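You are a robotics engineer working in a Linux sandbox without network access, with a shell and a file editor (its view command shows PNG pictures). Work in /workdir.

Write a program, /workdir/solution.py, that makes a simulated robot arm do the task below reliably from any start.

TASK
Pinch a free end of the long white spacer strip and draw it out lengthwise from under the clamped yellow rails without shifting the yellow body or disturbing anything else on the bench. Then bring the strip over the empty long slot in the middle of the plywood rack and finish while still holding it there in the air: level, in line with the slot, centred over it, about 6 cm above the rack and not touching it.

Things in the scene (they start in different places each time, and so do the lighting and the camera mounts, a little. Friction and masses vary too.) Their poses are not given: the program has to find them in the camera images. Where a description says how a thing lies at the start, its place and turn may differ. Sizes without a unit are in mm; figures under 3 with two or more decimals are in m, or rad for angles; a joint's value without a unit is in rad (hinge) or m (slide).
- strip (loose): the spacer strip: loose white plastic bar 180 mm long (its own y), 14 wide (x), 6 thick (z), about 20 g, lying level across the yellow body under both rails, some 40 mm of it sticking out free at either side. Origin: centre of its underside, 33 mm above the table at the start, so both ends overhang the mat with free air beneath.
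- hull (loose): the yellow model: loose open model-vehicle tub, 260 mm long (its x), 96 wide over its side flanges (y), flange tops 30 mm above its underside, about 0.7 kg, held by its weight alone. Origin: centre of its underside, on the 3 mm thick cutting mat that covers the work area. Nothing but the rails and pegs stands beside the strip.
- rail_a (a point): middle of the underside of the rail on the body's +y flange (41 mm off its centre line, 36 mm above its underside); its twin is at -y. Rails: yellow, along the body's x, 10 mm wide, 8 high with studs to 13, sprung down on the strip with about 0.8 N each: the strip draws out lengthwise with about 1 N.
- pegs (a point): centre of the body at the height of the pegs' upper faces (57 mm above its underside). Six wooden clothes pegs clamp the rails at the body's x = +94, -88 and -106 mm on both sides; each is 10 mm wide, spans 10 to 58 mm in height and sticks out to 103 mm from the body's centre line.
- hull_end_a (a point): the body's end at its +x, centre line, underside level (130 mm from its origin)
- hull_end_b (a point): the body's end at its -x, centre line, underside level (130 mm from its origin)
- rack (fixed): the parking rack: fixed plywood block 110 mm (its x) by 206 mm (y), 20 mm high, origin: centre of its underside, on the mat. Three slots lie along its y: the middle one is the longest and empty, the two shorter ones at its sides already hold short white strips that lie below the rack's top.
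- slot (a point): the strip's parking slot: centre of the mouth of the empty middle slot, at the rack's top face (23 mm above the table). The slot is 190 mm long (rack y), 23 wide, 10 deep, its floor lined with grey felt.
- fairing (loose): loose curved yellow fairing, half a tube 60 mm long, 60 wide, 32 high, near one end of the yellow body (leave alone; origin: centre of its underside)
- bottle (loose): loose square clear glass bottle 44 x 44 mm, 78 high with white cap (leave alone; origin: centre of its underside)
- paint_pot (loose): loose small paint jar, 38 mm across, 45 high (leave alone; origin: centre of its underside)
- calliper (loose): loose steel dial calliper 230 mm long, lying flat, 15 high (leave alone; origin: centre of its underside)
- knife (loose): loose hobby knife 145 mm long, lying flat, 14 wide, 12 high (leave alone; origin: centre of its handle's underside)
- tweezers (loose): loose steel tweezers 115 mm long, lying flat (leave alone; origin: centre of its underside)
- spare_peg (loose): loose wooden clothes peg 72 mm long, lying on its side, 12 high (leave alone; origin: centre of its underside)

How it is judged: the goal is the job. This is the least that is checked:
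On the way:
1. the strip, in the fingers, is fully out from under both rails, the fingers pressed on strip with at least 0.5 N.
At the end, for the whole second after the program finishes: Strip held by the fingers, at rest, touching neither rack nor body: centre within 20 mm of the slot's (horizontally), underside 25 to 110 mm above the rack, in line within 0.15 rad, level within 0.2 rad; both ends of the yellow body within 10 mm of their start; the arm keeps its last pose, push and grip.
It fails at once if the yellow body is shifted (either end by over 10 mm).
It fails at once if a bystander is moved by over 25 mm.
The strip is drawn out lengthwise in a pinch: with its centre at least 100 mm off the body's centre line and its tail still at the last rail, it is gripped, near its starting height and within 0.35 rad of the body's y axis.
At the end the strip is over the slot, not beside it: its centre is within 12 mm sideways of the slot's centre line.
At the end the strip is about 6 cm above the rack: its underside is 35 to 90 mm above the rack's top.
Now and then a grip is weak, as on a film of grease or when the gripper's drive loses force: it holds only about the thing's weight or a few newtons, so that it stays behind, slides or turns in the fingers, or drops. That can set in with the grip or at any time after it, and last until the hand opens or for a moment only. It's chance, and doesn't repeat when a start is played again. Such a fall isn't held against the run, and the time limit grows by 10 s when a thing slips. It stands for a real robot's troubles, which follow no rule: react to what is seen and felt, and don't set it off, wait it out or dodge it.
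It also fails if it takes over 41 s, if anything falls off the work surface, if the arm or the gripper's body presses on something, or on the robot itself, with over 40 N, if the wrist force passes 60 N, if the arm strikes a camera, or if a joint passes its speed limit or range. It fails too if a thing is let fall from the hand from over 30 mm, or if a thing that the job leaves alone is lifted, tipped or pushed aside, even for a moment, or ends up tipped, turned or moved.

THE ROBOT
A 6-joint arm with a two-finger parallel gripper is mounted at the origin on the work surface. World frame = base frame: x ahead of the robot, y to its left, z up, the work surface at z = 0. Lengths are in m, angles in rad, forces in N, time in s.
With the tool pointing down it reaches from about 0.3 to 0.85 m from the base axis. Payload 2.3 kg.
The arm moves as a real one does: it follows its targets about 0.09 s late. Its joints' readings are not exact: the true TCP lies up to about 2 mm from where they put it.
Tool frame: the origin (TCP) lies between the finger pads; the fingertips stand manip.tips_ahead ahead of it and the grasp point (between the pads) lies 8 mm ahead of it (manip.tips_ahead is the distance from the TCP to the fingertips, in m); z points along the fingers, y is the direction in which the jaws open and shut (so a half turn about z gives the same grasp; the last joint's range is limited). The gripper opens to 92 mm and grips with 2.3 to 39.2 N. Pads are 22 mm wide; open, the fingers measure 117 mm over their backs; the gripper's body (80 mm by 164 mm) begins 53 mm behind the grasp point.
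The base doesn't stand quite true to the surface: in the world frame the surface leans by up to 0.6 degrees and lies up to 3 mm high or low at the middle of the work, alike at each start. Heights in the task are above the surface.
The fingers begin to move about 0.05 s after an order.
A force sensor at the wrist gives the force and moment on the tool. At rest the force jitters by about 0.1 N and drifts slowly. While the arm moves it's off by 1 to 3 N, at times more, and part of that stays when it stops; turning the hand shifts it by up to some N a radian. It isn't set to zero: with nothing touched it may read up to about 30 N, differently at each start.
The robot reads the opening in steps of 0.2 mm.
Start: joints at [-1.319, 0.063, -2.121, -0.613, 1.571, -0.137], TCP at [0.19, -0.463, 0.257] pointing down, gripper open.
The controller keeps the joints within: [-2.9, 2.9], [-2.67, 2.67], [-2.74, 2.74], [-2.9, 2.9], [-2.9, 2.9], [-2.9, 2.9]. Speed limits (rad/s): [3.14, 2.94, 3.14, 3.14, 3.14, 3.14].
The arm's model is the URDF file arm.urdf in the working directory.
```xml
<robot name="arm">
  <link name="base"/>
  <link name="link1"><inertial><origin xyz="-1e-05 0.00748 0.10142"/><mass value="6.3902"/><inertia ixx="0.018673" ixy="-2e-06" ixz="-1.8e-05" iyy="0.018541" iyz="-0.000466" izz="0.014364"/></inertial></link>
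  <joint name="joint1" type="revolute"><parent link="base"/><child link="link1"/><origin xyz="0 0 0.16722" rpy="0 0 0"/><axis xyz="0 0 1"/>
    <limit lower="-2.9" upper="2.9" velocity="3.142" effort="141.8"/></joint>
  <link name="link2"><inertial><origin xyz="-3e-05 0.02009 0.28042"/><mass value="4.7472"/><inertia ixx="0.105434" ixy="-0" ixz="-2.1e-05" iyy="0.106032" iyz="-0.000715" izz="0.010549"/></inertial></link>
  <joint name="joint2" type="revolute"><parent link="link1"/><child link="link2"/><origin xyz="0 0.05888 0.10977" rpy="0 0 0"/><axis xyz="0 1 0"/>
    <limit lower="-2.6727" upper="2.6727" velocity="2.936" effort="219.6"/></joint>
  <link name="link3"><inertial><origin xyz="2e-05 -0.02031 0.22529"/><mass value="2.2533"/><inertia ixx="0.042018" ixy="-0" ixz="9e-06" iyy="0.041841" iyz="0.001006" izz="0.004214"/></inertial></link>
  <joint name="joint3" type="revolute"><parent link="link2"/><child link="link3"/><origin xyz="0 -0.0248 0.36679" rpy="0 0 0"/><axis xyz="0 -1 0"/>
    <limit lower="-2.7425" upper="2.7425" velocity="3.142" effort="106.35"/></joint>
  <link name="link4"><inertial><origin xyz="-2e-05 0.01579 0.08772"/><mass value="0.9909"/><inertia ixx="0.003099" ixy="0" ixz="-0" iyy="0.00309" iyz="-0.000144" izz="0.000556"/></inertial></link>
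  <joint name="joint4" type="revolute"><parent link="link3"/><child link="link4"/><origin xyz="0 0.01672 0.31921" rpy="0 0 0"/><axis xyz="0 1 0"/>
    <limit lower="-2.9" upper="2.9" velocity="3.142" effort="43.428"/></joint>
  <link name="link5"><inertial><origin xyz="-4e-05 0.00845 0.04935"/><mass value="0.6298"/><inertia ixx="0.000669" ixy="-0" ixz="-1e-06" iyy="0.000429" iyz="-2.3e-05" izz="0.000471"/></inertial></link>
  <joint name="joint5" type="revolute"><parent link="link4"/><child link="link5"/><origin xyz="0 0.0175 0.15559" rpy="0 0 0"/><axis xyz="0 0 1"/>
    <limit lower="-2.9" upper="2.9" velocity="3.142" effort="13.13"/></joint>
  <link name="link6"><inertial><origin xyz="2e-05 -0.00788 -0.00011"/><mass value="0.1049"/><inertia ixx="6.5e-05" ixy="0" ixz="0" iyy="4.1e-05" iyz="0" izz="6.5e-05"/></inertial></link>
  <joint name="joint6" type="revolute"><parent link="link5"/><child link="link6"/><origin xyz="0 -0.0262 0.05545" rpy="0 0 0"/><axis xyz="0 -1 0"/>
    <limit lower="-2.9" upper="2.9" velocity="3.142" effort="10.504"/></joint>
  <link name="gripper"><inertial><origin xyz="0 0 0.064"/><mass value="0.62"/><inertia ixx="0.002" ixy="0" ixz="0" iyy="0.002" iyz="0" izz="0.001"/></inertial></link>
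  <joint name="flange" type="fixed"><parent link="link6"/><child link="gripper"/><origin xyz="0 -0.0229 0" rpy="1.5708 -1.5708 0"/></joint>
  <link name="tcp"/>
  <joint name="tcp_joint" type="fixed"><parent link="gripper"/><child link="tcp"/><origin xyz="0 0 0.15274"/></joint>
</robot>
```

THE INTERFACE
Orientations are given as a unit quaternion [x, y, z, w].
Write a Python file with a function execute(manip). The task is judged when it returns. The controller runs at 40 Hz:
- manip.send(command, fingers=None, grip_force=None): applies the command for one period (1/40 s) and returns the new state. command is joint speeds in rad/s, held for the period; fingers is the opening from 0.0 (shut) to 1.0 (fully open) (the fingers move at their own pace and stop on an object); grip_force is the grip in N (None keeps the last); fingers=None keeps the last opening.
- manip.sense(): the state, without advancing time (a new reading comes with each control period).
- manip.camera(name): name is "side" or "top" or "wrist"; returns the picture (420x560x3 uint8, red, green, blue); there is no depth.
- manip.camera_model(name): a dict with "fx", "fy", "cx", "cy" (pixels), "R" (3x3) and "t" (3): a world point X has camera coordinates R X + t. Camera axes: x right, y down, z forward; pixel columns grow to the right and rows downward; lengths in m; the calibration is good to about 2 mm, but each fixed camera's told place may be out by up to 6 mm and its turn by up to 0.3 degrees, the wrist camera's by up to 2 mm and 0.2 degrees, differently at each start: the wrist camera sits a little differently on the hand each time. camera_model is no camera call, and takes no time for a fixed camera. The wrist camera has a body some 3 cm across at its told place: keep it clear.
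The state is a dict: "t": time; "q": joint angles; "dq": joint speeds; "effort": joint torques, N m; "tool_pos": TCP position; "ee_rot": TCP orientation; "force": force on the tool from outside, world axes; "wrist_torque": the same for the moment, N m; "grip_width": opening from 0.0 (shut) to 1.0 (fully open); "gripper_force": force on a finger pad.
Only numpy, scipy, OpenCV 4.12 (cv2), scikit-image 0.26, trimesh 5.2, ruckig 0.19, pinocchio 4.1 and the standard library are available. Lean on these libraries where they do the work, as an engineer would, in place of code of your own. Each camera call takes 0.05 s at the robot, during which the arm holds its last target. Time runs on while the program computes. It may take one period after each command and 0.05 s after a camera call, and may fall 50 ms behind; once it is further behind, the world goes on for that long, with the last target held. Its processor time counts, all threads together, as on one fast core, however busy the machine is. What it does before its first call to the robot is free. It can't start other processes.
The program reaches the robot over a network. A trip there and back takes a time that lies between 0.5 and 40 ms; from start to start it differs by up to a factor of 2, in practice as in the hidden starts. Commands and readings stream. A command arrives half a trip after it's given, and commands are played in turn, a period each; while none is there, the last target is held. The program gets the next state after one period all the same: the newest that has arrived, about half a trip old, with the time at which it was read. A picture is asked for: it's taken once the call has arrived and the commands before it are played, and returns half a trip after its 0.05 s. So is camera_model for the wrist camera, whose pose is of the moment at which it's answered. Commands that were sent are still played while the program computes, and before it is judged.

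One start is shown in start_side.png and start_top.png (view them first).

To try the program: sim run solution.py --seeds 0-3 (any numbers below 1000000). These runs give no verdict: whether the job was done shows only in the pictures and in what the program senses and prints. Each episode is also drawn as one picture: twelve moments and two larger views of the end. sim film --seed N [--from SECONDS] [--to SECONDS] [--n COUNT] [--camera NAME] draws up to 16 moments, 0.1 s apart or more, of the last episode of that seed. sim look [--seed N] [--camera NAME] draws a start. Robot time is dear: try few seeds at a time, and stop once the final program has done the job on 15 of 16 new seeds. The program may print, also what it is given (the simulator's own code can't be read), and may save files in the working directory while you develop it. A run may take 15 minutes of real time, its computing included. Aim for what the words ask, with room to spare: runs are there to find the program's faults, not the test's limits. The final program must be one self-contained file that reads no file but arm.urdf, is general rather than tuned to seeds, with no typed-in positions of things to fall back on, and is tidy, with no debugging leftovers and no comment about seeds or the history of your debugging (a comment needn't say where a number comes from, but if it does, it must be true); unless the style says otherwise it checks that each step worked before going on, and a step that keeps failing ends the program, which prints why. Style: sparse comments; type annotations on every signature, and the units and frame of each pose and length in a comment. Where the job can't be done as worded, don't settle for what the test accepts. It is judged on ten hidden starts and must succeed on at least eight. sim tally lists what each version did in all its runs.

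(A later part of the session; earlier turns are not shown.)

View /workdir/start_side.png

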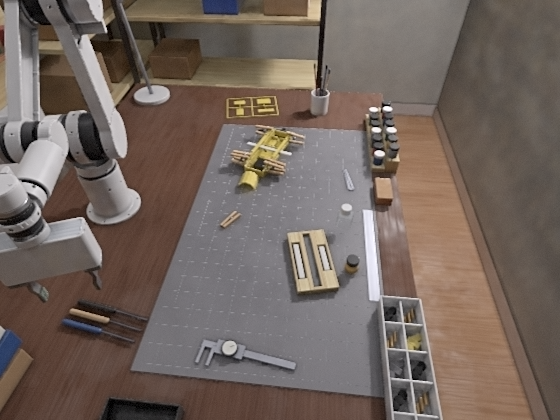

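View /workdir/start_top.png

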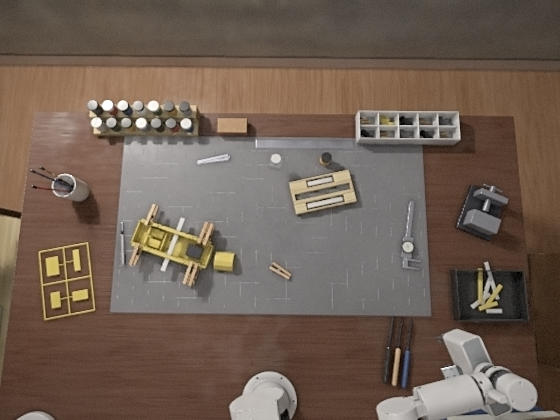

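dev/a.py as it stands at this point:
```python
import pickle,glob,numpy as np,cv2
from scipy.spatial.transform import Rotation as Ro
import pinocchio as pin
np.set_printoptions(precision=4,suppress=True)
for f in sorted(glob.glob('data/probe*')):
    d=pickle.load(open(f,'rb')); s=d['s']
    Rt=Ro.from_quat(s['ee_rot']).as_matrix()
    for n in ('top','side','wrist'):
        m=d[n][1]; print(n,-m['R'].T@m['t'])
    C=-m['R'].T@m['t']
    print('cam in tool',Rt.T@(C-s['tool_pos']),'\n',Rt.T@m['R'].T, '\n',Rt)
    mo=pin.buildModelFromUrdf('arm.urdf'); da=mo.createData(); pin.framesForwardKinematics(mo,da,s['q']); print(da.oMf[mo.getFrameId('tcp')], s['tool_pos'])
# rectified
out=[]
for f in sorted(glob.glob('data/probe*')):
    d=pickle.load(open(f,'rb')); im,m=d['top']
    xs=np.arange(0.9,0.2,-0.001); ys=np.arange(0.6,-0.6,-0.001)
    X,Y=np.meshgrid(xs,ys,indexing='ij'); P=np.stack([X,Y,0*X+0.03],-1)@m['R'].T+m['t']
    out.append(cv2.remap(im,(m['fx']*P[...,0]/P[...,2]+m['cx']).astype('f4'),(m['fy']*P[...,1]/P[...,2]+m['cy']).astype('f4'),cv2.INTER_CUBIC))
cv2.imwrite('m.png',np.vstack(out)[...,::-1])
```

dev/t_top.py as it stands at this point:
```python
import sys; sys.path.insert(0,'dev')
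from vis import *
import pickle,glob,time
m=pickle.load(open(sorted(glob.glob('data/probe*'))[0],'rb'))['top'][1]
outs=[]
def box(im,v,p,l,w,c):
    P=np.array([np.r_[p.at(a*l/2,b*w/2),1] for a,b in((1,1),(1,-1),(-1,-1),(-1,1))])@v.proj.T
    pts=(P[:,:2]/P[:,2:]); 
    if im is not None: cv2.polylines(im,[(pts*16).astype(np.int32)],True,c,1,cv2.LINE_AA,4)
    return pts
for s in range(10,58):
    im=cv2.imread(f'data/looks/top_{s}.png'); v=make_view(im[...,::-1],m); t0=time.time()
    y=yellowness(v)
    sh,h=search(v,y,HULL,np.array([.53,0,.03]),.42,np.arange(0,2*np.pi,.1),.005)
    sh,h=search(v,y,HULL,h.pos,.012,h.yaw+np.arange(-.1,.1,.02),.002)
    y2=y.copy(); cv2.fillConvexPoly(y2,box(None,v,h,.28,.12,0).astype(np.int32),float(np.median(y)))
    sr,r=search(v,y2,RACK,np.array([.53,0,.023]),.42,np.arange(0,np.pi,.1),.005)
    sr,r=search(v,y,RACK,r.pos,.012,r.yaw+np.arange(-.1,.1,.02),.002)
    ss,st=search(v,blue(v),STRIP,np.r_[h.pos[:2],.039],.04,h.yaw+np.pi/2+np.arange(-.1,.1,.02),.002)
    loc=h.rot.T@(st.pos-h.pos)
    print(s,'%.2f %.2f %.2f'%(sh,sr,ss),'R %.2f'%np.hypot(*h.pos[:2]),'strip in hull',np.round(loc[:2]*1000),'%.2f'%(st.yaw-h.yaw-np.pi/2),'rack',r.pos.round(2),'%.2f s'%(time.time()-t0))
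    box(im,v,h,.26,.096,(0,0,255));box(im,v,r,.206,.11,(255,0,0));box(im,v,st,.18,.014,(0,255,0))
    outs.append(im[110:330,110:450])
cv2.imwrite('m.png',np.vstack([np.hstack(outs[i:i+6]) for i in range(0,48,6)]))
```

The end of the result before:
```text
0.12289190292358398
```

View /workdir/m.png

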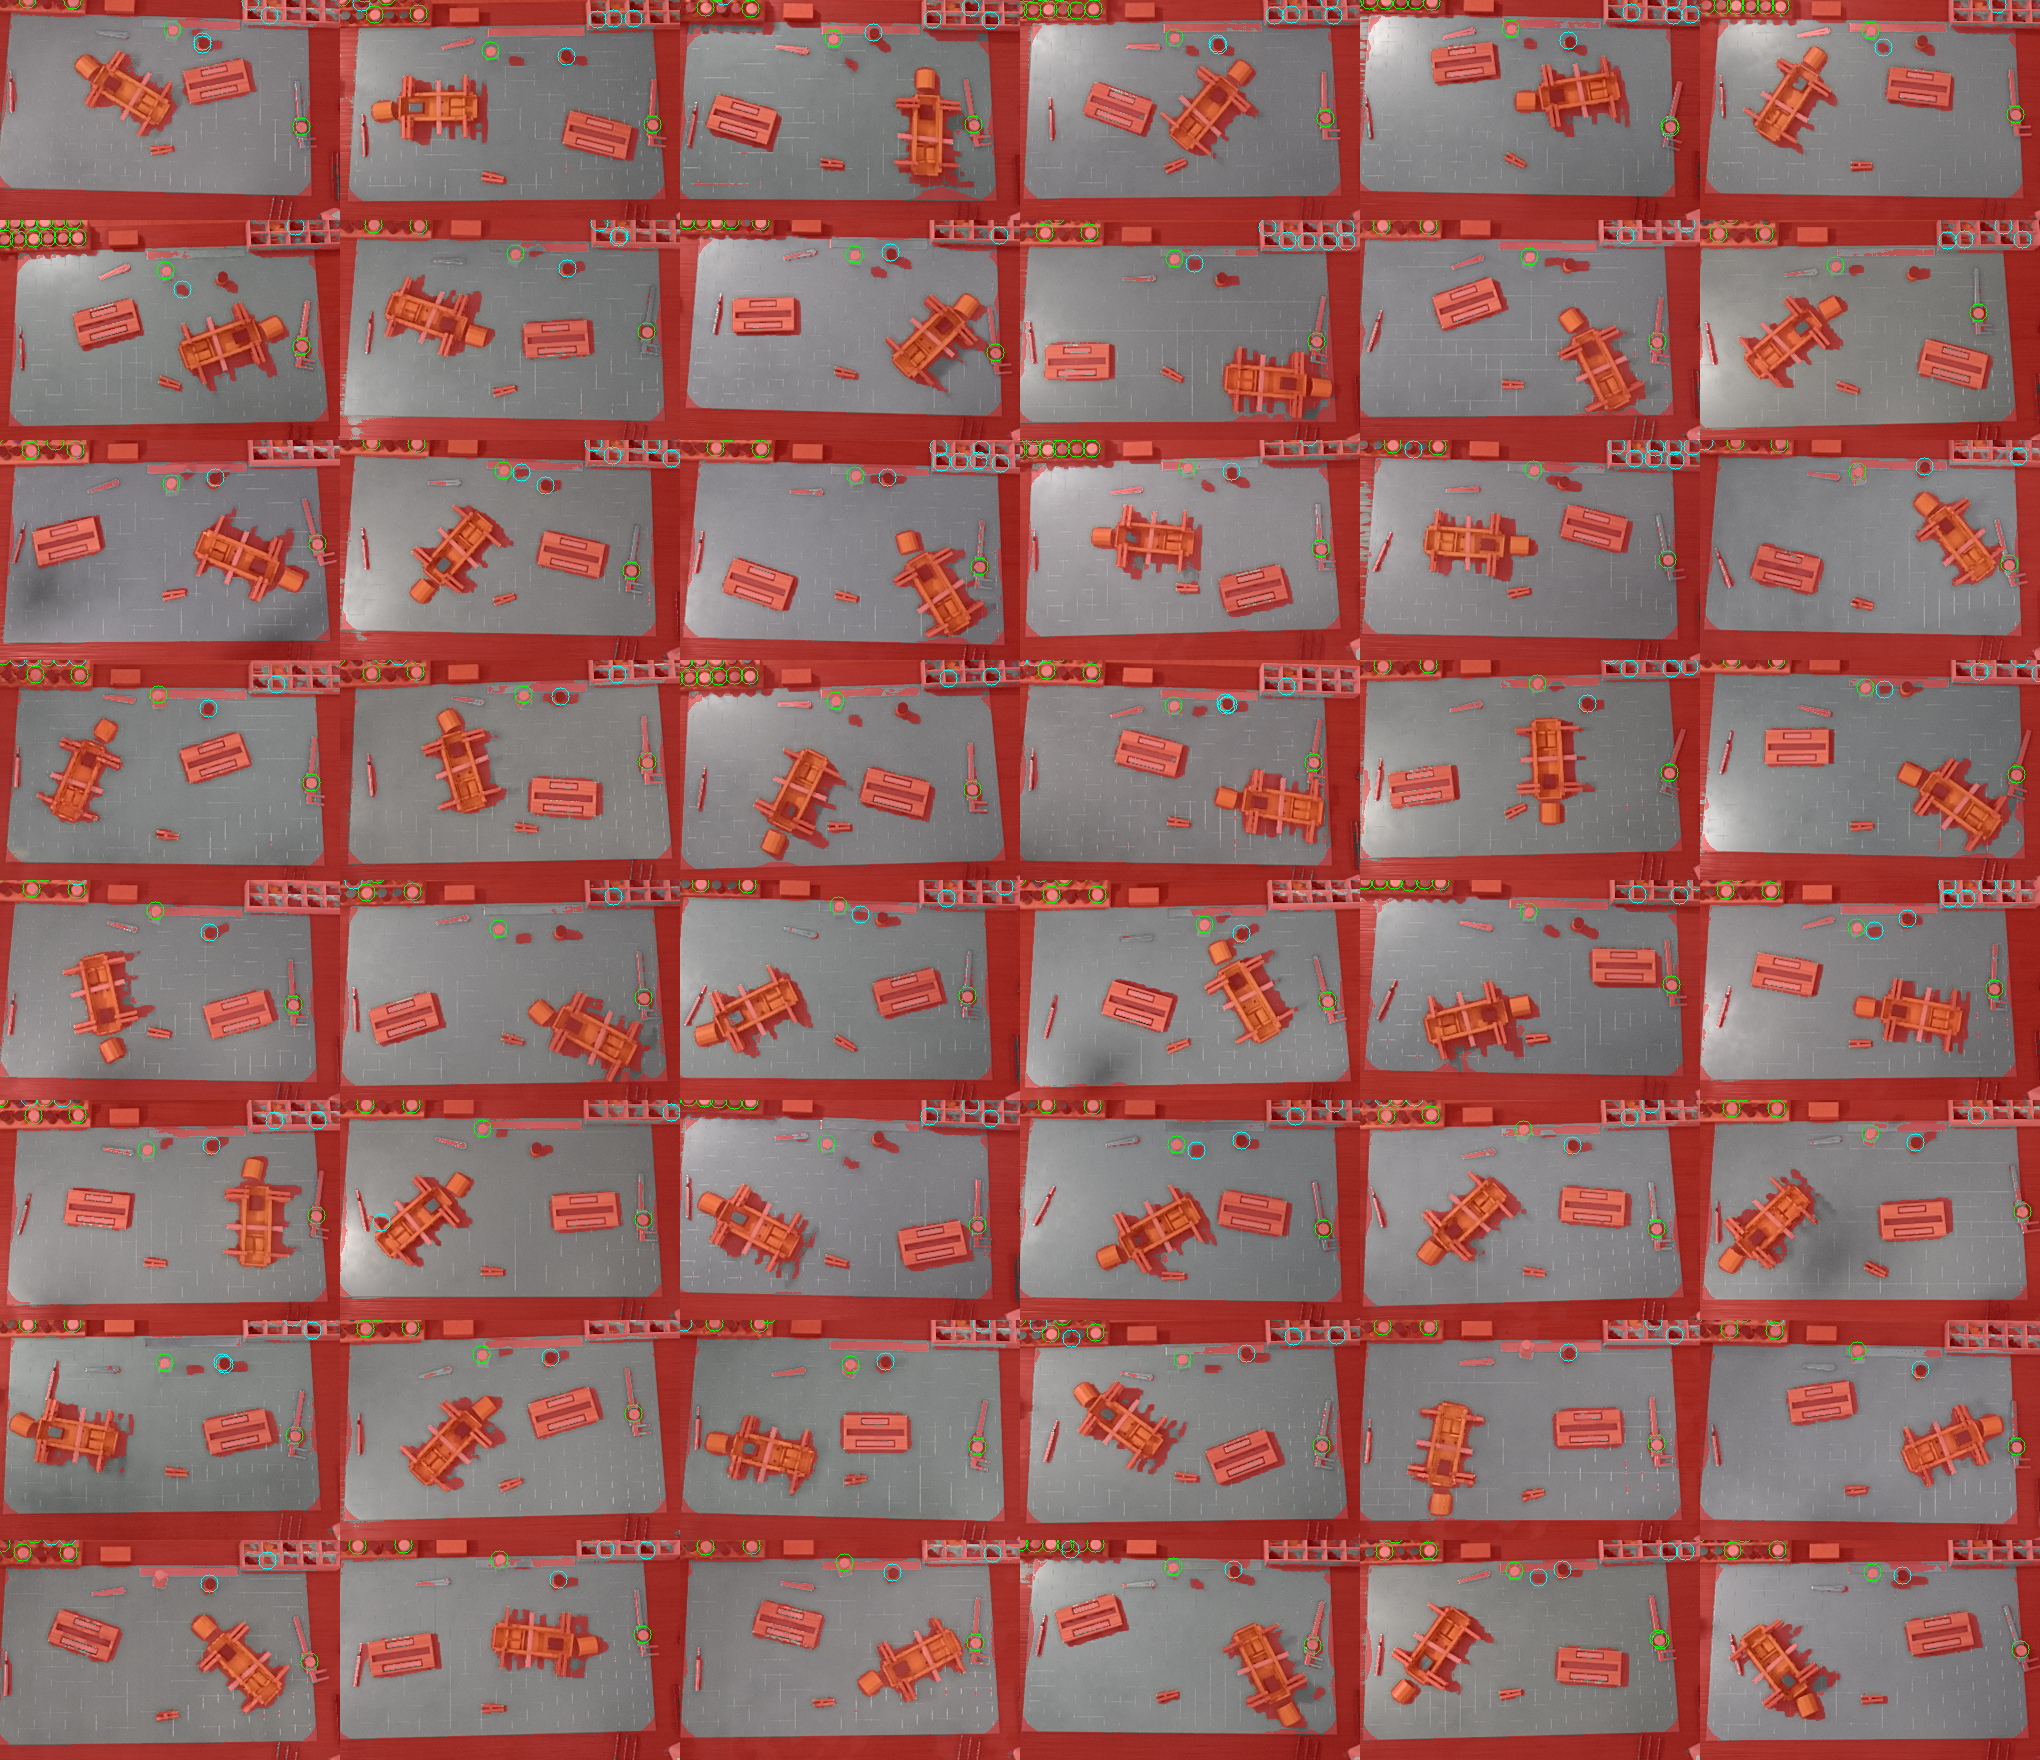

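```bash
cd /workdir; cat > solution.py <<'E'
"""Draw the spacer strip out of the yellow body and hold it over the rack's empty slot.

Lengths are in m, angles in rad, forces in N, times in s. Poses and points are in
the world (base) frame unless a comment names another. The x axis of a strip or
rack pose runs along its length. The hand frame has its origin at the grasp
point, x towards the wrist camera, y along the jaws' travel and z up the fingers.
"""

from __future__ import annotations

from collections.abc import Iterable, Iterator, Sequence
from dataclasses import dataclass, replace
from pathlib import Path
from typing import Any

import cv2
import numpy as np
import pinocchio as pin
from ruckig import InputParameter, Ruckig, Trajectory
from scipy.ndimage import map_coordinates
from scipy.optimize import least_squares
from scipy.spatial.transform import Rotation

Array = np.ndarray

# The things: sizes in m, heights in m above the work surface.
STRIP_LENGTH, STRIP_WIDTH, STRIP_THICKNESS = 0.180, 0.014, 0.006
MAT_TOP, RACK_TOP, FLANGE_TOP, JAR_TOP = 0.003, 0.023, 0.033, 0.065
FLANGE_EDGE = 0.048  # m from the body's centre line

# The robot.
PERIOD = 1 / 40  # s
FULL_OPENING = 0.092  # m
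GRASP_AHEAD = 0.008  # m from the TCP to the grasp point
PAD_HALF = 0.011  # m from the grasp point to a pad's edges and to the fingertips
JOINT_RANGE = np.array([2.85, 2.62, 2.68, 2.85, 2.85, 2.85])  # rad, inside the limits
HAND_TO_TOOL = np.diag([1.0, -1.0, -1.0])
LAST_CLEAR_ROW = 358  # px; below it the gripper fills the wrist picture
WORK_CENTRE = (0.55, 0.0)  # m, middle of the area searched in the top picture
WORK_RADIUS = 0.42  # m

# The plan.
GRIP_FORCE, LIGHT_FORCE = 20.0, 2.3  # N
APPROACH_OPENING = 0.034  # m
PINCH_OFFSET = 0.068  # m, least distance of the pinch from the body's centre line
MOST_OVERHANG = 0.028  # m of strip behind the pinch; more would hide its end
DRAWN_OFFSET = 0.151  # m, strip's centre from the body's centre line once it is out
STEADY_OFFSET = 0.085  # m, the same, up to which one rail keeps the strip level
STROKE = 0.04  # m drawn between checks
CARRY_HEIGHT = 0.105  # m, strip's underside above the surface
HOLD_HEIGHT = 0.060  # m, strip's underside above the rack
LEANS = (0.0, 0.18, 0.35)  # rad; leaning the hand extends its reach towards the base
MOST_TURN = 0.12  # rad that the strip may turn in the fingers
ATTEMPTS = 4


class Failure(Exception):
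    """The job cannot go on."""


class Retry(Exception):
    """The grip is bad, and the strip has to be taken again."""


# ---------------------------------------------------------------- geometry


def wrap(angle: float) -> float:
    return (angle + np.pi) % (2 * np.pi) - np.pi


@dataclass(frozen=True)
class Pose:
    """A frame whose y axis is level."""

    pos: Array  # m
    yaw: float  # rad, heading of the x axis
    pitch: float = 0.0  # rad, rise of the x axis

    @property
    def rot(self) -> Array:
        return Rotation.from_euler("ZY", [self.yaw, -self.pitch]).as_matrix()

    @property
    def matrix(self) -> Array:
        return pin.SE3(self.rot, self.pos).homogeneous

    def moved(self, x: float = 0.0, y: float = 0.0, z: float = 0.0) -> Pose:
        """Shifted along its own axes, in m."""
        return replace(self, pos=self.pos + self.rot @ [x, y, z])

    def at_height(self, z: float) -> Pose:
        return replace(self, pos=np.array([*self.pos[:2], z]))

    def raised(self, height: float) -> Pose:
        return self.at_height(self.pos[2] + height)

    def both_ways(self) -> tuple[Pose, Pose]:
        return self, Pose(self.pos, self.yaw + np.pi, -self.pitch)

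    def local(self, point: Array) -> Array:
        return (point - self.pos) @ self.rot

    def towards(self, other: Pose, share: float) -> Pose:
        return Pose(
            self.pos + share * (other.pos - self.pos),
            self.yaw + share * wrap(other.yaw - self.yaw),
            self.pitch + share * (other.pitch - self.pitch),
        )


@dataclass(frozen=True)
class Grip:
    """The hand relative to the strip's frame, which is at the centre of its upper face."""

    along: float  # m along the strip's x; 0 for a grip at the centre
    above: float  # m above the upper face
    lean: float  # rad, pitch of the hand less that of the strip

    @property
    def end(self) -> float:
        """Sign of the strip's x at the end which the wrist camera sees."""
        return -1.0 if self.along < 0 else 1.0

    def hand(self, strip: Pose) -> Pose:
        return replace(strip.moved(self.along, 0, self.above), pitch=strip.pitch + self.lean)

    def strip(self, hand: Pose) -> Pose:
        return replace(hand, pitch=hand.pitch - self.lean).moved(-self.along, 0, -self.above)


# ---------------------------------------------------------------- vision


@dataclass(frozen=True)
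class Shape:
    """A flat template of boxes (x, y, length, width in m, value), painted in turn."""

    half: tuple[float, float]  # m, half size of the template
    boxes: tuple[tuple[float, float, float, float, float], ...]

    def paint(self, step: float) -> Array:
        xs, ys = (step * np.arange(-round(h / step), round(h / step) + 1) for h in self.half)
        image = np.zeros((len(ys), len(xs)), np.float32)
        for x, y, length, width, value in self.boxes:
            rows = np.clip((width / 2 - abs(ys - y)) / step + 0.5, 0, 1)
            cols = np.clip((length / 2 - abs(xs - x)) / step + 0.5, 0, 1)
            image += np.outer(rows, cols) * (value - image)
        return image


BODY = Shape((0.15, 0.11), (
    (0.094, 0, 0.012, 0.206, 0.35), (-0.097, 0, 0.028, 0.206, 0.35),
    (0, 0, 0.260, 0.096, 1.0), (0, 0, STRIP_WIDTH, 0.096, 0.5)))
RACK = Shape((0.118, 0.07), (
    (0, 0, 0.206, 0.110, 1.0), (0, 0, 0.190, 0.023, 0.0),
    (0, 0.035, 0.11, 0.02, 0.0), (0, -0.035, 0.11, 0.02, 0.0)))
STRIP = Shape((0.10, 0.016), ((0, 0, STRIP_LENGTH, STRIP_WIDTH, 1.0),))


class View:
    """A picture, with the projection from some frame (m) to its pixels."""

    def __init__(self, image: Array, projection: Array) -> None:
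        self.image = image.astype(np.float32)
        self.projection = projection
        _, green, blue = cv2.split(cv2.GaussianBlur(self.image, (0, 0), 0.7))
        self.white = blue  # blue sets white apart from yellow, wood and mat alike
        self.yellow = (green - blue) / (green + blue + 20)

    def pixels(self, pose: Pose, points: Array) -> Array:
        """Pixels of points given in the pose's frame (m)."""
        matrix = self.projection @ pose.matrix
        rays = points @ matrix[:, :3].T + matrix[:, 3]
        return rays[:, :2] / rays[:, 2:]

    def rectify(self, layer: Array, plane: Pose, half: Sequence[float], step: float) -> Array:
        """The layer on the pose's xy plane, within +-half (m), at step m per pixel."""
        nx, ny = (round(h / step) for h in half)
        grid = np.array([[step, 0, -step * nx], [0, step, -step * ny], [0, 0, 0], [0, 0, 1]])
        return cv2.warpPerspective(
            layer, self.projection @ plane.matrix @ grid, (2 * nx + 1, 2 * ny + 1),
            flags=cv2.INTER_LINEAR | cv2.WARP_INVERSE_MAP, borderMode=cv2.BORDER_REPLICATE)

    def blank(self, layer: Array, pose: Pose, length: float, width: float) -> None:
        """Paint over a rectangle (m, centred on the pose) with the layer's median."""
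        corners = np.array([[1, 1, 0], [1, -1, 0], [-1, -1, 0], [-1, 1, 0]]) * [length, width, 0] / 2
        cv2.fillConvexPoly(layer, self.pixels(pose, corners).round().astype(np.int32), float(np.median(layer)))

    def match(self, layer: Array, shape: Shape, guess: Pose, radius: float, turn: float,
              step: float) -> tuple[Pose, float]:
        """Best level pose within radius (m) and turn (rad) of the guess, and its correlation."""
        template = shape.paint(step)
        best, best_score = guess, -1.0
        for yaw in guess.yaw + np.linspace(-turn, turn, 2 * int(turn * shape.half[0] / step / 2.5) + 3):
            plane = Pose(guess.pos, yaw)
            patch = self.rectify(layer, plane, np.add(shape.half, radius), step)
            scores = cv2.matchTemplate(patch, template, cv2.TM_CCOEFF_NORMED)
            _, score, _, peak = cv2.minMaxLoc(scores)
            if score > best_score:
                best, best_score = plane.moved(*step * (peak - np.array(scores.shape[::-1]) // 2)), score
        return best, best_score


def projection_of(model: dict[str, Any]) -> Array:
    lens = np.array([[model["fx"], 0, model["cx"]], [0, model["fy"], model["cy"]], [0, 0, 1]])
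    return lens @ np.column_stack([model["R"], model["t"]])


def strip_rim(xs: Array, with_ends: bool) -> tuple[Array, Array]:
    """Points on the rim of the strip's upper face (m, its frame) and their outward normals."""
    rim = [((x, side * STRIP_WIDTH / 2, 0), (0, side, 0)) for x in xs for side in (-1, 1)]
    if with_ends:
        rim += [((end * STRIP_LENGTH / 2, y, 0), (end, 0, 0))
                for y in np.linspace(-0.004, 0.004, 5) for end in (-1, 1)]
    points, normals = np.array(rim, float).swapaxes(0, 1)
    return points, normals


def find_edges(view: View, pose: Pose, points: Array, normals: Array, reach: int) -> tuple[Array, ...]:
    """The first fall in brightness outwards of each rim point, within reach px.

    Returns which points are in view, which have an edge, the edges (px) and their normals.
    """
    pixels = view.pixels(pose, points)
    tangents = view.pixels(pose, points + 0.001 * np.cross(normals, [0, 0, 1])) - pixels
    across = tangents[:, ::-1] * [1, -1]
    outwards = view.pixels(pose, points + 0.001 * normals) - pixels
    across *= (np.sign((across * outwards).sum(1)) / np.linalg.norm(across, axis=1))[:, None]

    offsets = np.arange(-reach - 1, reach + 1.25, 0.5)
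    samples = pixels[:, None] + offsets[:, None] * across[:, None]
    profile = map_coordinates(view.white, [samples[..., 1], samples[..., 0]], order=1, mode="nearest")
    fall = profile[:, :-2] - profile[:, 2:]
    before, here, after = fall[:, :-2], fall[:, 1:-1], fall[:, 2:]
    peaks = (here >= before) & (here > after) & (here > np.maximum(5, 0.35 * here.max(1, keepdims=True)))
    first = np.arange(len(points)), peaks.argmax(1)
    curvature = np.minimum(before[first] - 2 * here[first] + after[first], -1e-6)
    offset = offsets[2:-2][first[1]] + 0.25 * (before[first] - after[first]) / curvature

    visible = ((pixels > 2) & (pixels < [view.white.shape[1] - 3, LAST_CLEAR_ROW])).all(1)
    return visible, visible & peaks.any(1), pixels + offset[:, None] * across, across


def fit_rim(views: Sequence[View], guess: Pose, points: Array, normals: Array,
            spread: Sequence[float]) -> tuple[Pose, float]:
    """Fit rim points (m, the guess's frame) to the edges in the views.

    spread is the guess's uncertainty in x, y, z (m), yaw and pitch (rad).
    Returns the pose and the share of the visible points that lie on an edge.
    """
    def posed(change: Array) -> Pose:
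        x, y, z, yaw, pitch = change * spread
        return Pose(guess.moved(x, y, z).pos, guess.yaw + yaw, guess.pitch + pitch)

    def misses(change: Array) -> Array:
        pose = posed(change)
        return np.concatenate([((view.pixels(pose, points[found]) - edge[found]) * across[found]).sum(1)
                               for view, (_, found, edge, across) in zip(views, edges)])

    change = np.zeros(5)
    for reach in (7, 3):
        edges = [find_edges(view, posed(change), points, normals, reach) for view in views]
        change = least_squares(lambda c: np.r_[misses(c), 0.5 * c], change, loss="soft_l1",
                               f_scale=0.5, max_nfev=15, xtol=1e-3).x
    in_view = sum(visible.sum() for visible, *_ in edges)
    return posed(change), float((abs(misses(change)) < 1.2).sum() / max(in_view, 1))


def triangulate_strip(views: Sequence[View], guess: Pose) -> tuple[Pose, float]:
    """The strip's pose from two views taken to either side of it, and the fit's support."""
    tips = np.array([[-STRIP_LENGTH / 2, 0, 0], [STRIP_LENGTH / 2, 0, 0]])
    seen = [view.pixels(view.match(view.white, STRIP, guess, 0.025, 0.1, 0.001)[0], tips).T for view in views]
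    ends = cv2.triangulatePoints(views[0].projection, views[1].projection, *seen)
    back, front = (ends[:3] / ends[3]).T
    x, y, z = front - back
    rough = Pose((front + back) / 2, np.arctan2(y, x), np.arctan2(z, np.hypot(x, y)))
    points, normals = strip_rim(np.linspace(-0.085, 0.085, 35), with_ends=True)
    return fit_rim(views, rough, points, normals, (0.01, 0.01, 0.02, 0.05, 0.2))


def end_has_slid(view: View, end: Pose) -> bool:
    """Whether the strip stops short of its expected end (view's frame, x pointing outwards).

    Shadows on the strip are soft and its end is sharp, so only sharp steps count.
    """
    step, half = 0.0005, 0.032  # m
    patch = view.rectify(view.image, end, (half, 0.005), step)
    rise = patch[:, 2:] - patch[:, :-2]
    sharp = rise[:, 3:-3] - (rise[:, :-6] + rise[:, 6:]) / 2
    strength = np.linalg.norm(np.median(sharp, axis=0), axis=1)
    xs = step * (np.arange(len(strength)) - len(strength) // 2)
    expected, short = strength[abs(xs) <= 0.006].max(), strength[xs < -0.006].max()
    return short > max(12.0, 2.5 * expected)


class Bench:
    """What the top camera shows of the bench at the start."""

    def __init__(self, view: View) -> None:
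        self.view = view
        self.body = self._find("yellow body", view.yellow, BODY, FLANGE_TOP, np.pi)
        rest = view.yellow.copy()
        view.blank(rest, self.body, 0.28, 0.12)
        self.rack = self._find("rack", rest, RACK, RACK_TOP, np.pi / 2)
        across = Pose(self.body.raised(STRIP_THICKNESS).pos, self.body.yaw + np.pi / 2)
        self.strip, score = view.match(view.white, STRIP, across, 0.04, 0.15, 0.0015)
        if score < 0.4:
            raise Failure("no strip is seen across the yellow body")

        colour = cv2.medianBlur(view.image, 3) + 10
        chroma = colour / colour.sum(2, keepdims=True)
        mat = view.rectify(chroma, Pose(np.array([*WORK_CENTRE, MAT_TOP]), 0.0), (0.2, 0.35), 0.01)
        tint = abs(chroma - np.median(mat, axis=(0, 1))).max(2)
        grey = colour.mean(2).clip(0, 255).astype(np.uint8)
        shade = np.log(grey / cv2.medianBlur(grey, 31))
        self._clutter = ((tint > 0.025) | (abs(shade) > 0.12)).astype(np.float32)
        # The tall things, jar and bottle, show as thick black or white caps.
        caps = (tint < 0.04) & ((shade < -0.4) | (shade > 0.18))
        disc = cv2.getStructuringElement(cv2.MORPH_ELLIPSE, (7, 7))
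        self._caps = cv2.morphologyEx(caps.astype(np.float32), cv2.MORPH_OPEN, disc)
        view.blank(self._caps, self.body, 0.26, 0.096)

    def _find(self, name: str, layer: Array, shape: Shape, height: float, turn: float) -> Pose:
        centre = Pose(np.array([*WORK_CENTRE, height]), 0.0)
        rough, _ = self.view.match(layer, shape, centre, WORK_RADIUS, turn, 0.005)
        pose, score = self.view.match(layer, shape, rough, 0.015, 0.12, 0.002)
        if score < 0.5:
            raise Failure(f"the {name} is not seen by the top camera")
        return pose

    def clutter(self, pose: Pose, length: float, width: float) -> float:
        """Share of a rectangle (m, centred on the pose) that is not bare mat."""
        plane = Pose(pose.at_height(MAT_TOP).pos, pose.yaw)
        return float(self.view.rectify(self._clutter, plane, (length / 2, width / 2), 0.004).mean())

    def has_jar(self, pose: Pose, length: float, width: float) -> bool:
        """Whether something tall stands in a rectangle (m, centred on the pose)."""
        plane = Pose(pose.at_height(JAR_TOP).pos, pose.yaw)
        return self.view.rectify(self._caps, plane, (length / 2, width / 2), 0.004).max() > 0.5


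# ---------------------------------------------------------------- the arm


def progress(distance: float, speed: float, acceleration: float) -> Array:
    """Share of a smooth rest-to-rest move that is done after each period."""
    distance = max(distance, 1e-4)
    request, path = InputParameter(1), Trajectory(1)
    request.target_position = [distance]
    request.max_velocity = [speed]
    request.max_acceleration = [acceleration]
    request.max_jerk = [7 * acceleration]
    Ruckig(1).calculate(request, path)
    times = np.linspace(0, path.duration, int(path.duration / PERIOD) + 2)[1:]
    return np.array([path.at_time(t)[0][0] for t in times]) / distance


class Arm:
    """Kinematics, motion and cameras. Poses are those of the hand frame."""

    def __init__(self, manip: Any) -> None:
        self._model = pin.buildModelFromUrdf(str(Path("arm.urdf")))
        self._data = self._model.createData()
        self._tcp = self._model.getFrameId("tcp")
        self._manip = manip
        self.state = manip.sense()
        self.joints = np.array(self.state["q"])  # rad, the controller's target
        hand = self._hand_frame(self.joints).homogeneous
        self._hand_projection = projection_of(manip.camera_model("wrist")) @ hand
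        self._unloaded: Array | None = None  # N, force reading while nothing is touched
        self._give = 0.0  # m that the hand has yielded upwards

    @property
    def opening(self) -> float:
        return self.state["grip_width"] * FULL_OPENING  # m

    @property
    def target(self) -> Pose:
        return self.pose_of(self.joints)

    @property
    def measured(self) -> Pose:
        return self.pose_of(np.array(self.state["q"]))

    def _hand_frame(self, joints: Array) -> pin.SE3:
        pin.framesForwardKinematics(self._model, self._data, joints)
        return self._data.oMf[self._tcp] * pin.SE3(HAND_TO_TOOL, np.array([0, 0, GRASP_AHEAD]))

    def pose_of(self, joints: Array) -> Pose:
        frame = self._hand_frame(joints)
        x, y, z = frame.rotation[:, 0]
        return Pose(frame.translation.copy(), np.arctan2(y, x), np.arcsin(z))

    def solve(self, hand: Pose, near: Array | None = None) -> Array | None:
        """Joints (rad, elbow up) for the pose, or None if it is out of reach."""
        bearing = np.arctan2(hand.pos[1], hand.pos[0])
        joints = np.array([bearing, 0.5, -2.1, -1.03, np.pi / 2, wrap(bearing - hand.yaw)]) if near is None else near
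        goal = pin.SE3(hand.rot @ HAND_TO_TOOL, hand.moved(z=GRASP_AHEAD).pos)
        for _ in range(30):
            pin.framesForwardKinematics(self._model, self._data, joints)
            error = pin.log6(self._data.oMf[self._tcp].actInv(goal)).vector
            if np.linalg.norm(error) < 1e-5:
                joints = np.r_[joints[:5], wrap(joints[5])]
                return joints if (abs(joints) < JOINT_RANGE).all() and joints[2] < -0.5 else None
            jacobian = pin.computeFrameJacobian(self._model, self._data, joints, self._tcp, pin.LOCAL)
            change = np.linalg.lstsq(jacobian, error, rcond=1e-4)[0]
            joints = joints + change * min(1.0, 0.4 / abs(change).max())
        return None

    def can_follow(self, hands: Iterable[Pose]) -> bool:
        """Whether all the poses are in reach without the last joint turning round."""
        path = [self.solve(hand) for hand in hands]
        return all(q is not None for q in path) and np.ptp([q[5] for q in path]) < np.pi

    def nearest(self, hands: Iterable[Pose]) -> Pose | None:
        """The reachable pose that takes the least turning of the joints."""
        solved = [(hand, q) for hand in hands if (q := self.solve(hand)) is not None]
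        return min(solved, key=lambda pair: abs(pair[1] - self.joints).max())[0] if solved else None

    def _send(self, joints: Array | None) -> None:
        if joints is None or abs(joints - self.joints).max() > 2.5 * PERIOD:
            raise Failure("a move leads out of the arm's reach")
        self.state = self._manip.send((joints - self.joints) / PERIOD)
        self.joints = joints

    def _track(self, hand: Pose) -> None:
        if self._unloaded is not None:
            push = self.state["force"][2] - self._unloaded[2]
            rate = 0.0006 * (push - np.clip(push, -1.5, 0.5))  # m/s
            self._give = float(np.clip(self._give + rate * PERIOD, -0.001, 0.003))
        self._send(self.solve(hand.raised(self._give), self.joints))

    def yield_vertically(self, on: bool) -> None:
        """Let straight moves and waits give way, by a few mm, to vertical forces from now on."""
        self._unloaded = self.resting_force() if on else None
        self._give = 0.0

    def wait(self, duration: float) -> None:
        hand = self.target.raised(-self._give)
        for _ in range(round(duration / PERIOD)):
            if self._unloaded is None:
                self._send(self.joints)
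            else:
                self._track(hand)

    def resting_force(self) -> Array:
        readings = []
        for _ in range(4):
            self._send(self.joints)
            readings.append(self.state["force"])
        return np.mean(readings, axis=0)

    def swing(self, hand: Pose, share: float = 1.0) -> None:
        """Go that share of the way to the pose along a line in joint space."""
        start, goal = self.joints, self.solve(hand)
        if goal is None:
            raise Failure("a pose is out of the arm's reach")
        way = share * (goal - start)
        for done in progress(float((abs(way) * [1, 1, 1, 0.7, 0.7, 0.5]).max()), 0.9, 2.2):
            self._send(start + done * way)

    def slide(self, hand: Pose, speed: float, most_force: float = 15.0) -> bool:
        """Go straight to the pose at speed (m/s); stop and return False on meeting most_force (N)."""
        start, before = self.target.raised(-self._give), np.array(self.state["force"])
        turn = max(abs(wrap(hand.yaw - start.yaw)), abs(hand.pitch - start.pitch))
        over = 0
        for done in progress(max(float(np.linalg.norm(hand.pos - start.pos)), 0.15 * turn), speed, 0.7):
            self._track(start.towards(hand, done))
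            over = over + 1 if np.linalg.norm(self.state["force"] - before) > most_force else 0
            if over == 2:
                return False
        return True

    def touch_down(self, hand: Pose) -> None:
        """Creep to the pose; if something is met on the way, stop just clear of it."""
        self.wait(0.25)
        if not self.slide(hand, 0.006, most_force=3.0):
            self.slide(self.target.raised(0.0018), 0.02, most_force=40.0)

    def set_fingers(self, opening: float, force: float = GRIP_FORCE) -> None:
        """Order an opening (m) and a grip (N) without waiting for the fingers."""
        self.state = self._manip.send(np.zeros(6), fingers=opening / FULL_OPENING, grip_force=force)

    def look(self, camera: str) -> View:
        """A picture taken at rest, with the projection from the world frame."""
        if camera == "wrist":
            self.wait(0.3)
        return View(self._manip.camera(camera), projection_of(self._manip.camera_model(camera)))

    def look_at_fingers(self) -> View:
        """A wrist picture with the projection from the hand frame."""
        self.wait(0.1)
        return View(self._manip.camera("wrist"), self._hand_projection)


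# ---------------------------------------------------------------- the job


class Job:
    """The steps of the task, and what is known of the scene between them."""

    def __init__(self, arm: Arm) -> None:
        self.arm = arm
        self.bench = Bench(arm.look("top"))
        self.body, self.rack, self.strip = self.bench.body, self.bench.rack, self.bench.strip
        self.surface = 0.0  # m, height of the work surface near the body
        self.grip = Grip(0.0, 0.0, 0.0)
        self.held = Pose(np.zeros(3), 0.0)  # hand frame: the strip's upper face at the pinch

    def run(self) -> None:
        self.measure_rack()
        self.strip, self.grip = self.plan_grip()
        self.measure_body(self.measure_strip())
        for attempt in range(1, ATTEMPTS + 1):
            try:
                self.pinch()
                if self.is_caught():
                    self.draw_out()
                self.carry()
                return
            except Retry as trouble:
                print(f"{self.arm.state['t']:.1f} s: {trouble}")
                self.let_go()
                if attempt < ATTEMPTS:
                    self.find_again()
        raise Failure(f"no sound grip in {ATTEMPTS} attempts")

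    # Measuring

    def offset(self, strip: Pose) -> float:
        """Distance (m) of the pose from the body's centre line."""
        return float(abs(self.body.local(strip.pos)[1]))

    def is_caught(self) -> bool:
        """Whether the strip lies across the body with a part still under a rail."""
        ends = [self.strip.moved(end * STRIP_LENGTH / 2).pos for end in (-1, 1)]
        x, y, z = min((self.body.local(end) for end in ends), key=lambda end: abs(end[1]))
        reaches_rail = abs(y) < FLANGE_EDGE + 0.004 or self.offset(self.strip) < STRIP_LENGTH / 2
        crosswise = abs(np.cos(self.strip.yaw - self.body.yaw)) < 0.4
        return bool(reaches_rail and crosswise and abs(x) < 0.07 and -0.004 < z < 0.019)

    def viewpoints(self, thing: Pose, height: float, sideways: float = 0.0) -> Iterator[Pose]:
        """Hand poses at height (m) over the thing, ever more leaning, that bring it into the picture."""
        for lean in LEANS:
            for sign in (-1, 1):
                yield Pose(thing.pos, thing.yaw, sign * lean).moved(0.2 * height - 0.037, sideways, height)

    def look_down_on(self, thing: Pose, height: float) -> View:
        for hands in zip(*(self.viewpoints(way, height) for way in thing.both_ways())):
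            if hand := self.arm.nearest(hands):
                self.arm.swing(hand)
                return self.arm.look("wrist")
        raise Failure("the wrist camera cannot be brought over the place")

    def measure_rack(self) -> None:
        for height in (0.15, 0.20):
            view = self.look_down_on(Pose(self.rack.pos, self.rack.yaw + np.pi / 2), height)
            rack, score = view.match(view.yellow, RACK, self.rack, 0.025, 0.07, 0.001)
            if score > 0.65:
                self.rack = rack
                return
        raise Failure("the rack is not seen by the wrist camera")

    def measure_strip(self) -> View:
        """Refine the strip's pose from two wrist pictures; returns the last."""
        for height, sideways in ((0.11, 0.04), (0.14, 0.03)):
            pairs = (pair for way in self.strip.both_ways() for pair in zip(
                self.viewpoints(way, height, sideways), self.viewpoints(way, height, -sideways)))
            pair = next((pair for pair in pairs if self.arm.can_follow(pair)), None)
            if pair is None:
                raise Failure("the strip lies out of reach")
            views = []
            for hand in sorted(pair, key=lambda hand: np.linalg.norm(hand.pos - self.arm.target.pos)):
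                self.arm.swing(hand)
                views.append(self.arm.look("wrist"))
            strip, support = triangulate_strip(views, self.strip)
            if support > 0.6:
                self.strip = strip
                return views[-1]
        raise Failure("the strip's edges cannot be made out")

    def measure_body(self, view: View) -> None:
        self.surface = self.strip.pos[2] - FLANGE_TOP - STRIP_THICKNESS
        guess = self.body.at_height(self.surface + FLANGE_TOP + STRIP_THICKNESS)
        body, score = view.match(view.yellow, BODY, guess, 0.02, 0.06, 0.0015)
        self.body = body.raised(-STRIP_THICKNESS)
        if score < 0.55 or abs(self.surface) > 0.012 or not self.is_caught():
            raise Failure("the strip is not seen lying under the body's rails")

    def find_again(self) -> None:
        """Search for the strip around the place where it was last known to be."""
        last = Pose(self.strip.at_height(self.surface + RACK_TOP).pos, self.strip.yaw)
        for turn, height, radius in ((0.0, 0.22, 0.10), (np.pi / 2, 0.30, 0.18)):
            view = self.look_down_on(replace(last, yaw=last.yaw + turn), height)
            layer = view.white.copy()
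            for side in (-1, 1):
                view.blank(layer, self.rack.moved(0, side * 0.035, -0.003), 0.14, 0.024)
            strip, score = view.match(layer, STRIP, last, radius, np.pi / 2, 0.0025)
            if score > 0.6:
                self.strip = strip
                self.measure_strip()
                return
        raise Failure("the strip is lost")

    def read_grip(self) -> tuple[Pose, float, bool]:
        """The pinched part of the strip (hand frame), the fit's support, and whether it slid."""
        view = self.arm.look_at_fingers()
        xs = np.arange(-STRIP_LENGTH / 2 + 0.004, STRIP_LENGTH / 2 - 0.004, 0.002) - self.grip.along
        points, normals = strip_rim(xs[abs(xs) > PAD_HALF + 0.003], with_ends=False)
        held, support = fit_rim([view], self.held, points, normals, (1e-4, 0.003, 0.002, 0.03, 0.3))
        end = held.moved(self.grip.end * STRIP_LENGTH / 2 - self.grip.along)
        return held, support, end_has_slid(view, end.both_ways()[self.grip.end < 0])

    def has_strip(self) -> bool:
        return abs(self.arm.opening - STRIP_WIDTH) < 0.003

    def check_grip(self) -> None:
        """Raise Retry unless the strip sits in the fingers as it did when pinched."""
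        held, support, slid = self.read_grip()
        if not self.has_strip():
            self.strip = self.strip.towards(self.grip.strip(self.arm.target), 0.5)
            raise Retry("the strip is no longer in the fingers")
        self.strip = self.grip.strip(self.arm.target)
        if support < 0.4 or abs(held.pitch - self.held.pitch) > MOST_TURN:
            raise Retry("the strip has turned in the fingers")
        if slid:
            raise Retry("the strip has slid in the fingers")

    # Planning

    def drawn(self, strip: Pose, end: float, offset: float) -> Pose:
        """The strip, level under the rails, drawn by that end to offset (m) from the centre line."""
        level = Pose(strip.at_height(self.body.pos[2] + STRIP_THICKNESS).pos, strip.yaw)
        slope = np.sin(strip.yaw - self.body.yaw)
        return level.moved(end * offset / abs(slope) - self.body.local(strip.pos)[1] / slope)

    def above_for(self, along: float, lean: float) -> float:
        """Height (m) of the grasp point over the strip that keeps the fingertips off the mat."""
        pitch = abs(self.strip.pitch) + abs(lean)
        lowest = self.surface + MAT_TOP + PAD_HALF * (np.cos(pitch) + np.sin(pitch))
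        return max(0.001, lowest - self.strip.moved(along).pos[2])

    def end_grips(self) -> Iterator[tuple[float, Pose, Grip]]:
        """Cost, strip pose and grip of each way to draw the strip out."""
        for strip in self.strip.both_ways():
            for end in (-1.0, 1.0):
                out = self.drawn(strip, end, DRAWN_OFFSET)
                to_go = float(np.linalg.norm(out.pos[:2] - strip.pos[:2]))
                lane = self.drawn(strip, end, 0.16)
                if self.bench.has_jar(lane, 0.20, 0.10):
                    continue
                cost = (4 * self.bench.clutter(lane, 0.20, 0.08) + 0.7 * self.bench.has_jar(lane, 0.26, 0.19)
                        + np.linalg.norm(out.pos - self.rack.pos) + 20 * to_go + 0.8 * (end > 0))
                for lean in LEANS:
                    least = to_go - DRAWN_OFFSET + PINCH_OFFSET + 0.012 * lean
                    along = end * max(least, STRIP_LENGTH / 2 - MOST_OVERHANG)
                    same_way = np.cos(strip.yaw - self.strip.yaw)
                    grip = Grip(along, self.above_for(same_way * along, lean), end * lean)
                    path = (strip, strip.raised(0.07), strip.towards(out, 0.5), out, out.moved(end * 0.012),
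                            out.moved(end * 0.012).at_height(CARRY_HEIGHT))
                    if self.arm.can_follow(grip.hand(pose) for pose in path):
                        yield cost + lean, strip, grip

    def centre_grips(self) -> Iterator[tuple[float, Pose, Grip]]:
        """Cost, strip pose and grip of each way to pick up the loose strip."""
        for strip in self.strip.both_ways():
            for lean in {sign * lean for lean in LEANS for sign in (-1, 1)}:
                grip = Grip(0.0, PAD_HALF * (np.cos(lean) + abs(np.sin(lean))) - STRIP_THICKNESS, lean)
                if self.arm.can_follow(grip.hand(pose) for pose in (strip, strip.raised(0.05), strip.raised(0.1))):
                    yield 10 * abs(lean) + abs(wrap(strip.yaw - self.arm.target.yaw)) / np.pi, strip, grip

    def plan_grip(self) -> tuple[Pose, Grip]:
        options = list(self.end_grips() if self.is_caught() else self.centre_grips())
        if not options:
            raise Failure("there is no clear way to the strip within reach")
        return min(options, key=lambda option: option[0])[1:]

    def free_place(self) -> Pose:
        """The nearest pose on bare mat in which the held strip can be laid."""
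        z = self.surface + MAT_TOP + STRIP_THICKNESS
        shifts = np.arange(-0.24, 0.25, 0.03)
        options = [(x, y, turn) for x in shifts for y in shifts for turn in (0.0, -0.7, 0.7, -1.4, 1.4)]
        for x, y, turn in sorted(options, key=lambda o: np.hypot(o[0], o[1]) + 0.1 * abs(o[2])):
            place = Pose(self.strip.at_height(z).pos + [x, y, 0], self.strip.yaw + turn)
            hands = (self.arm.target, self.grip.hand(place), self.grip.hand(place).raised(0.1))
            if self.bench.clutter(place, 0.24, 0.08) < 0.01 and self.arm.can_follow(hands):
                return place
        raise Failure("there is no free place to lay the strip down")

    # Acting

    def pinch(self) -> None:
        arm = self.arm
        self.strip, self.grip = self.plan_grip()
        hand = self.grip.hand(self.strip)
        if abs(wrap(hand.yaw - arm.target.yaw)) > 0.5:
            arm.swing(hand.raised(0.1))
        arm.set_fingers(APPROACH_OPENING)
        arm.swing(hand.raised(0.05))
        arm.wait(0.1)
        near_support = self.grip.above > 0.002
        if not arm.slide(hand.raised(0.005 * near_support), 0.08, most_force=8.0):
            raise Retry("the fingers met something on the way down")
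        if near_support:
            arm.touch_down(hand.raised(-0.002))
            self.grip = replace(self.grip, above=float(self.strip.local(arm.target.pos)[2]))
        arm.wait(0.2)
        arm.yield_vertically(True)
        arm.set_fingers(0.0)
        arm.wait(0.5)
        if not self.has_strip():
            raise Retry(f"the fingers stopped at {1000 * arm.opening:.1f} mm, not on the strip")
        if arm.state["gripper_force"] < 0.5 * GRIP_FORCE:
            raise Retry("the grip is weak")
        self.held = self.grip.strip(Pose(np.zeros(3), 0.0)).moved(self.grip.along)
        self.held, support, slid = self.read_grip()
        if support < 0.4 or slid:
            raise Retry("the strip is not seen where it belongs in the fingers")

    def draw_out(self) -> None:
        start = self.drawn(self.strip, self.grip.end, 0.0)
        begin = self.grip.end * start.local(self.strip.pos)[0]
        strokes = max(1, round((DRAWN_OFFSET - begin) / STROKE))
        for offset in np.linspace(begin, DRAWN_OFFSET, strokes + 1)[int(abs(self.strip.pitch) < 0.04):]:
            if not self.arm.slide(self.grip.hand(self.drawn(start, self.grip.end, offset)), 0.08, most_force=8.0):
                raise Retry("the strip sticks")
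            self.check_grip()

    def carry(self) -> None:
        arm = self.arm
        arm.yield_vertically(False)
        lifted = Pose(self.strip.at_height(self.surface + CARRY_HEIGHT + STRIP_THICKNESS).pos, self.strip.yaw)
        clear = arm.slide(self.grip.hand(self.strip.raised(0.012)), 0.05, most_force=6.0)
        if not (clear and arm.slide(self.grip.hand(lifted), 0.2)):
            raise Retry("the strip does not come free")
        self.check_grip()

        over = arm.nearest(self.grip.hand(way.at_height(lifted.pos[2])) for way in self.rack.both_ways())
        if over is None:
            raise Failure("the slot is out of reach")
        legs = 1 + int(np.linalg.norm(over.pos - arm.target.pos) / 0.25)
        for left in range(legs, 0, -1):
            arm.swing(over, 1 / left)
            self.check_grip()

        goal = self.grip.strip(over).at_height(self.surface + RACK_TOP + HOLD_HEIGHT + STRIP_THICKNESS)
        if not arm.slide(self.grip.hand(goal), 0.1, most_force=8.0):
            raise Failure("the hand met something over the rack")
        arm.wait(0.3)
        self.check_grip()
        if np.linalg.norm(self.grip.strip(arm.measured).pos - goal.pos) > 0.005:
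            raise Failure("the arm did not reach its place over the slot")

    def let_go(self) -> None:
        """Open the hand, first bringing the strip to rest if it is still held, and back away."""
        arm = self.arm
        arm.yield_vertically(False)
        if self.has_strip():
            if self.is_caught():
                if self.offset(self.strip) > STEADY_OFFSET:
                    self.lower(arm.target)
            elif self.strip.pos[2] > self.surface + RACK_TOP + 2 * STRIP_THICKNESS:
                self.strip = self.free_place()
                hand = self.grip.hand(self.strip)
                arm.swing(hand.at_height(max(arm.target.pos[2], self.surface + 0.05)))
                self.lower(hand)
        arm.set_fingers(APPROACH_OPENING)
        arm.wait(0.4)
        arm.slide(arm.target.at_height(max(arm.target.pos[2], self.surface + CARRY_HEIGHT)), 0.2, most_force=40.0)
        arm.set_fingers(FULL_OPENING)

    def lower(self, hand: Pose) -> None:
        """Bring the hand down to the mat at that place, so lightly shut that the strip can pivot."""
        reach = PAD_HALF * (np.cos(hand.pitch) + abs(np.sin(hand.pitch)))
        self.arm.set_fingers(0.0, LIGHT_FORCE)
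        self.arm.slide(hand.at_height(self.surface + MAT_TOP + reach + 0.005), 0.08, most_force=6.0)
        self.arm.wait(0.15)


def execute(manip: Any) -> None:
    cv2.setNumThreads(1)
    try:
        Job(Arm(manip)).run()
    except Failure as failure:
        print(f"Stopped: {failure}")
    else:
        print("Holding the strip over the slot.")
E
cat > dev/off.py <<'E'
import sys; sys.path.insert(0,'/workdir')
import solution as S, numpy as np, pickle,glob,cv2,time
from solution import *
np.set_printoptions(precision=4,suppress=True)
cv2.setNumThreads(1)
pr=pickle.load(open(sorted(glob.glob('data/probe*'))[0],'rb'))
class Fake:
    def __init__(s,im): s.im=im
    def sense(s): return pr['s']
    def camera(s,n): return s.im
    def camera_model(s,n): return pr[n][1]
if __name__=='__main__':
  arm=Arm(Fake(None))
  for f in sorted(glob.glob('data/col*')):
    p,log=pickle.load(open(f,'rb')); V={x[0]:View(x[1],projection_of(x[2])) for x in p}
    t=time.time(); b=Bench(V['top']); print('bench',time.time()-t)
    t=time.time(); st,sup=triangulate_strip([V['s1'],V['s2']],b.strip); print(st,sup,time.time()-t)
    print(V['s2'].match(V['s2'].yellow,BODY,b.body.at_height(st.pos[2]),.02,.06,.0015), V['s1'].match(V['s1'].yellow,BODY,b.body.at_height(st.pos[2]),.02,.06,.0015),b.body)
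    j=Job.__new__(Job); j.arm=arm; j.grip=Grip(-.075,-.001,0.); j.held=Pose(np.array([0,0,.001]),0.)
    for x in p[7:15]:
        arm.look_at_fingers=lambda:View(x[1],arm._hand_projection)
        t=time.time(); r=j.read_grip(); print(x[0],r,'%.3f'%(time.time()-t))
        if x[0]=='shut': j.held=r[0]
  outs=[]
  for s in range(10,58):
    im=cv2.imread(f'data/looks/top_{s}.png'); j=Job(Arm(Fake(im[...,::-1].copy())))
    t=time.time(); o=sorted(j.end_grips(),key=lambda o:o[0]); t=time.time()-t
    im[j.bench._caps>0]=(255,0,255)
    for k,(c,st,g) in list(enumerate(o))[::-1]:
        out=j.drawn(st,g.end,DRAWN_OFFSET); px=j.bench.view.pixels(out,np.array([[-.09,0,0],[.09,0,0]])).astype(int)
        cv2.line(im,tuple(px[0]),tuple(px[1]),(0,255,0) if k==0 else (0,128,255),2)
    c,st,g=o[0]; print(s,'%.2f'%t,[(round(c-3,2),int(g.end),g.lean) for c,_,g in o],'along %.3f'%g.along)
    im=im[110:330,110:450]; cv2.putText(im,f'{s} {int(g.end)} {g.lean}',(5,215),0,.5,(255,255,255),1); outs.append(im)
  cv2.imwrite('m.png',np.vstack([np.hstack(outs[i:i+6]) for i in range(0,48,6)]))
E
python3 dev/off.py | sed 's/np.float64//g'
```

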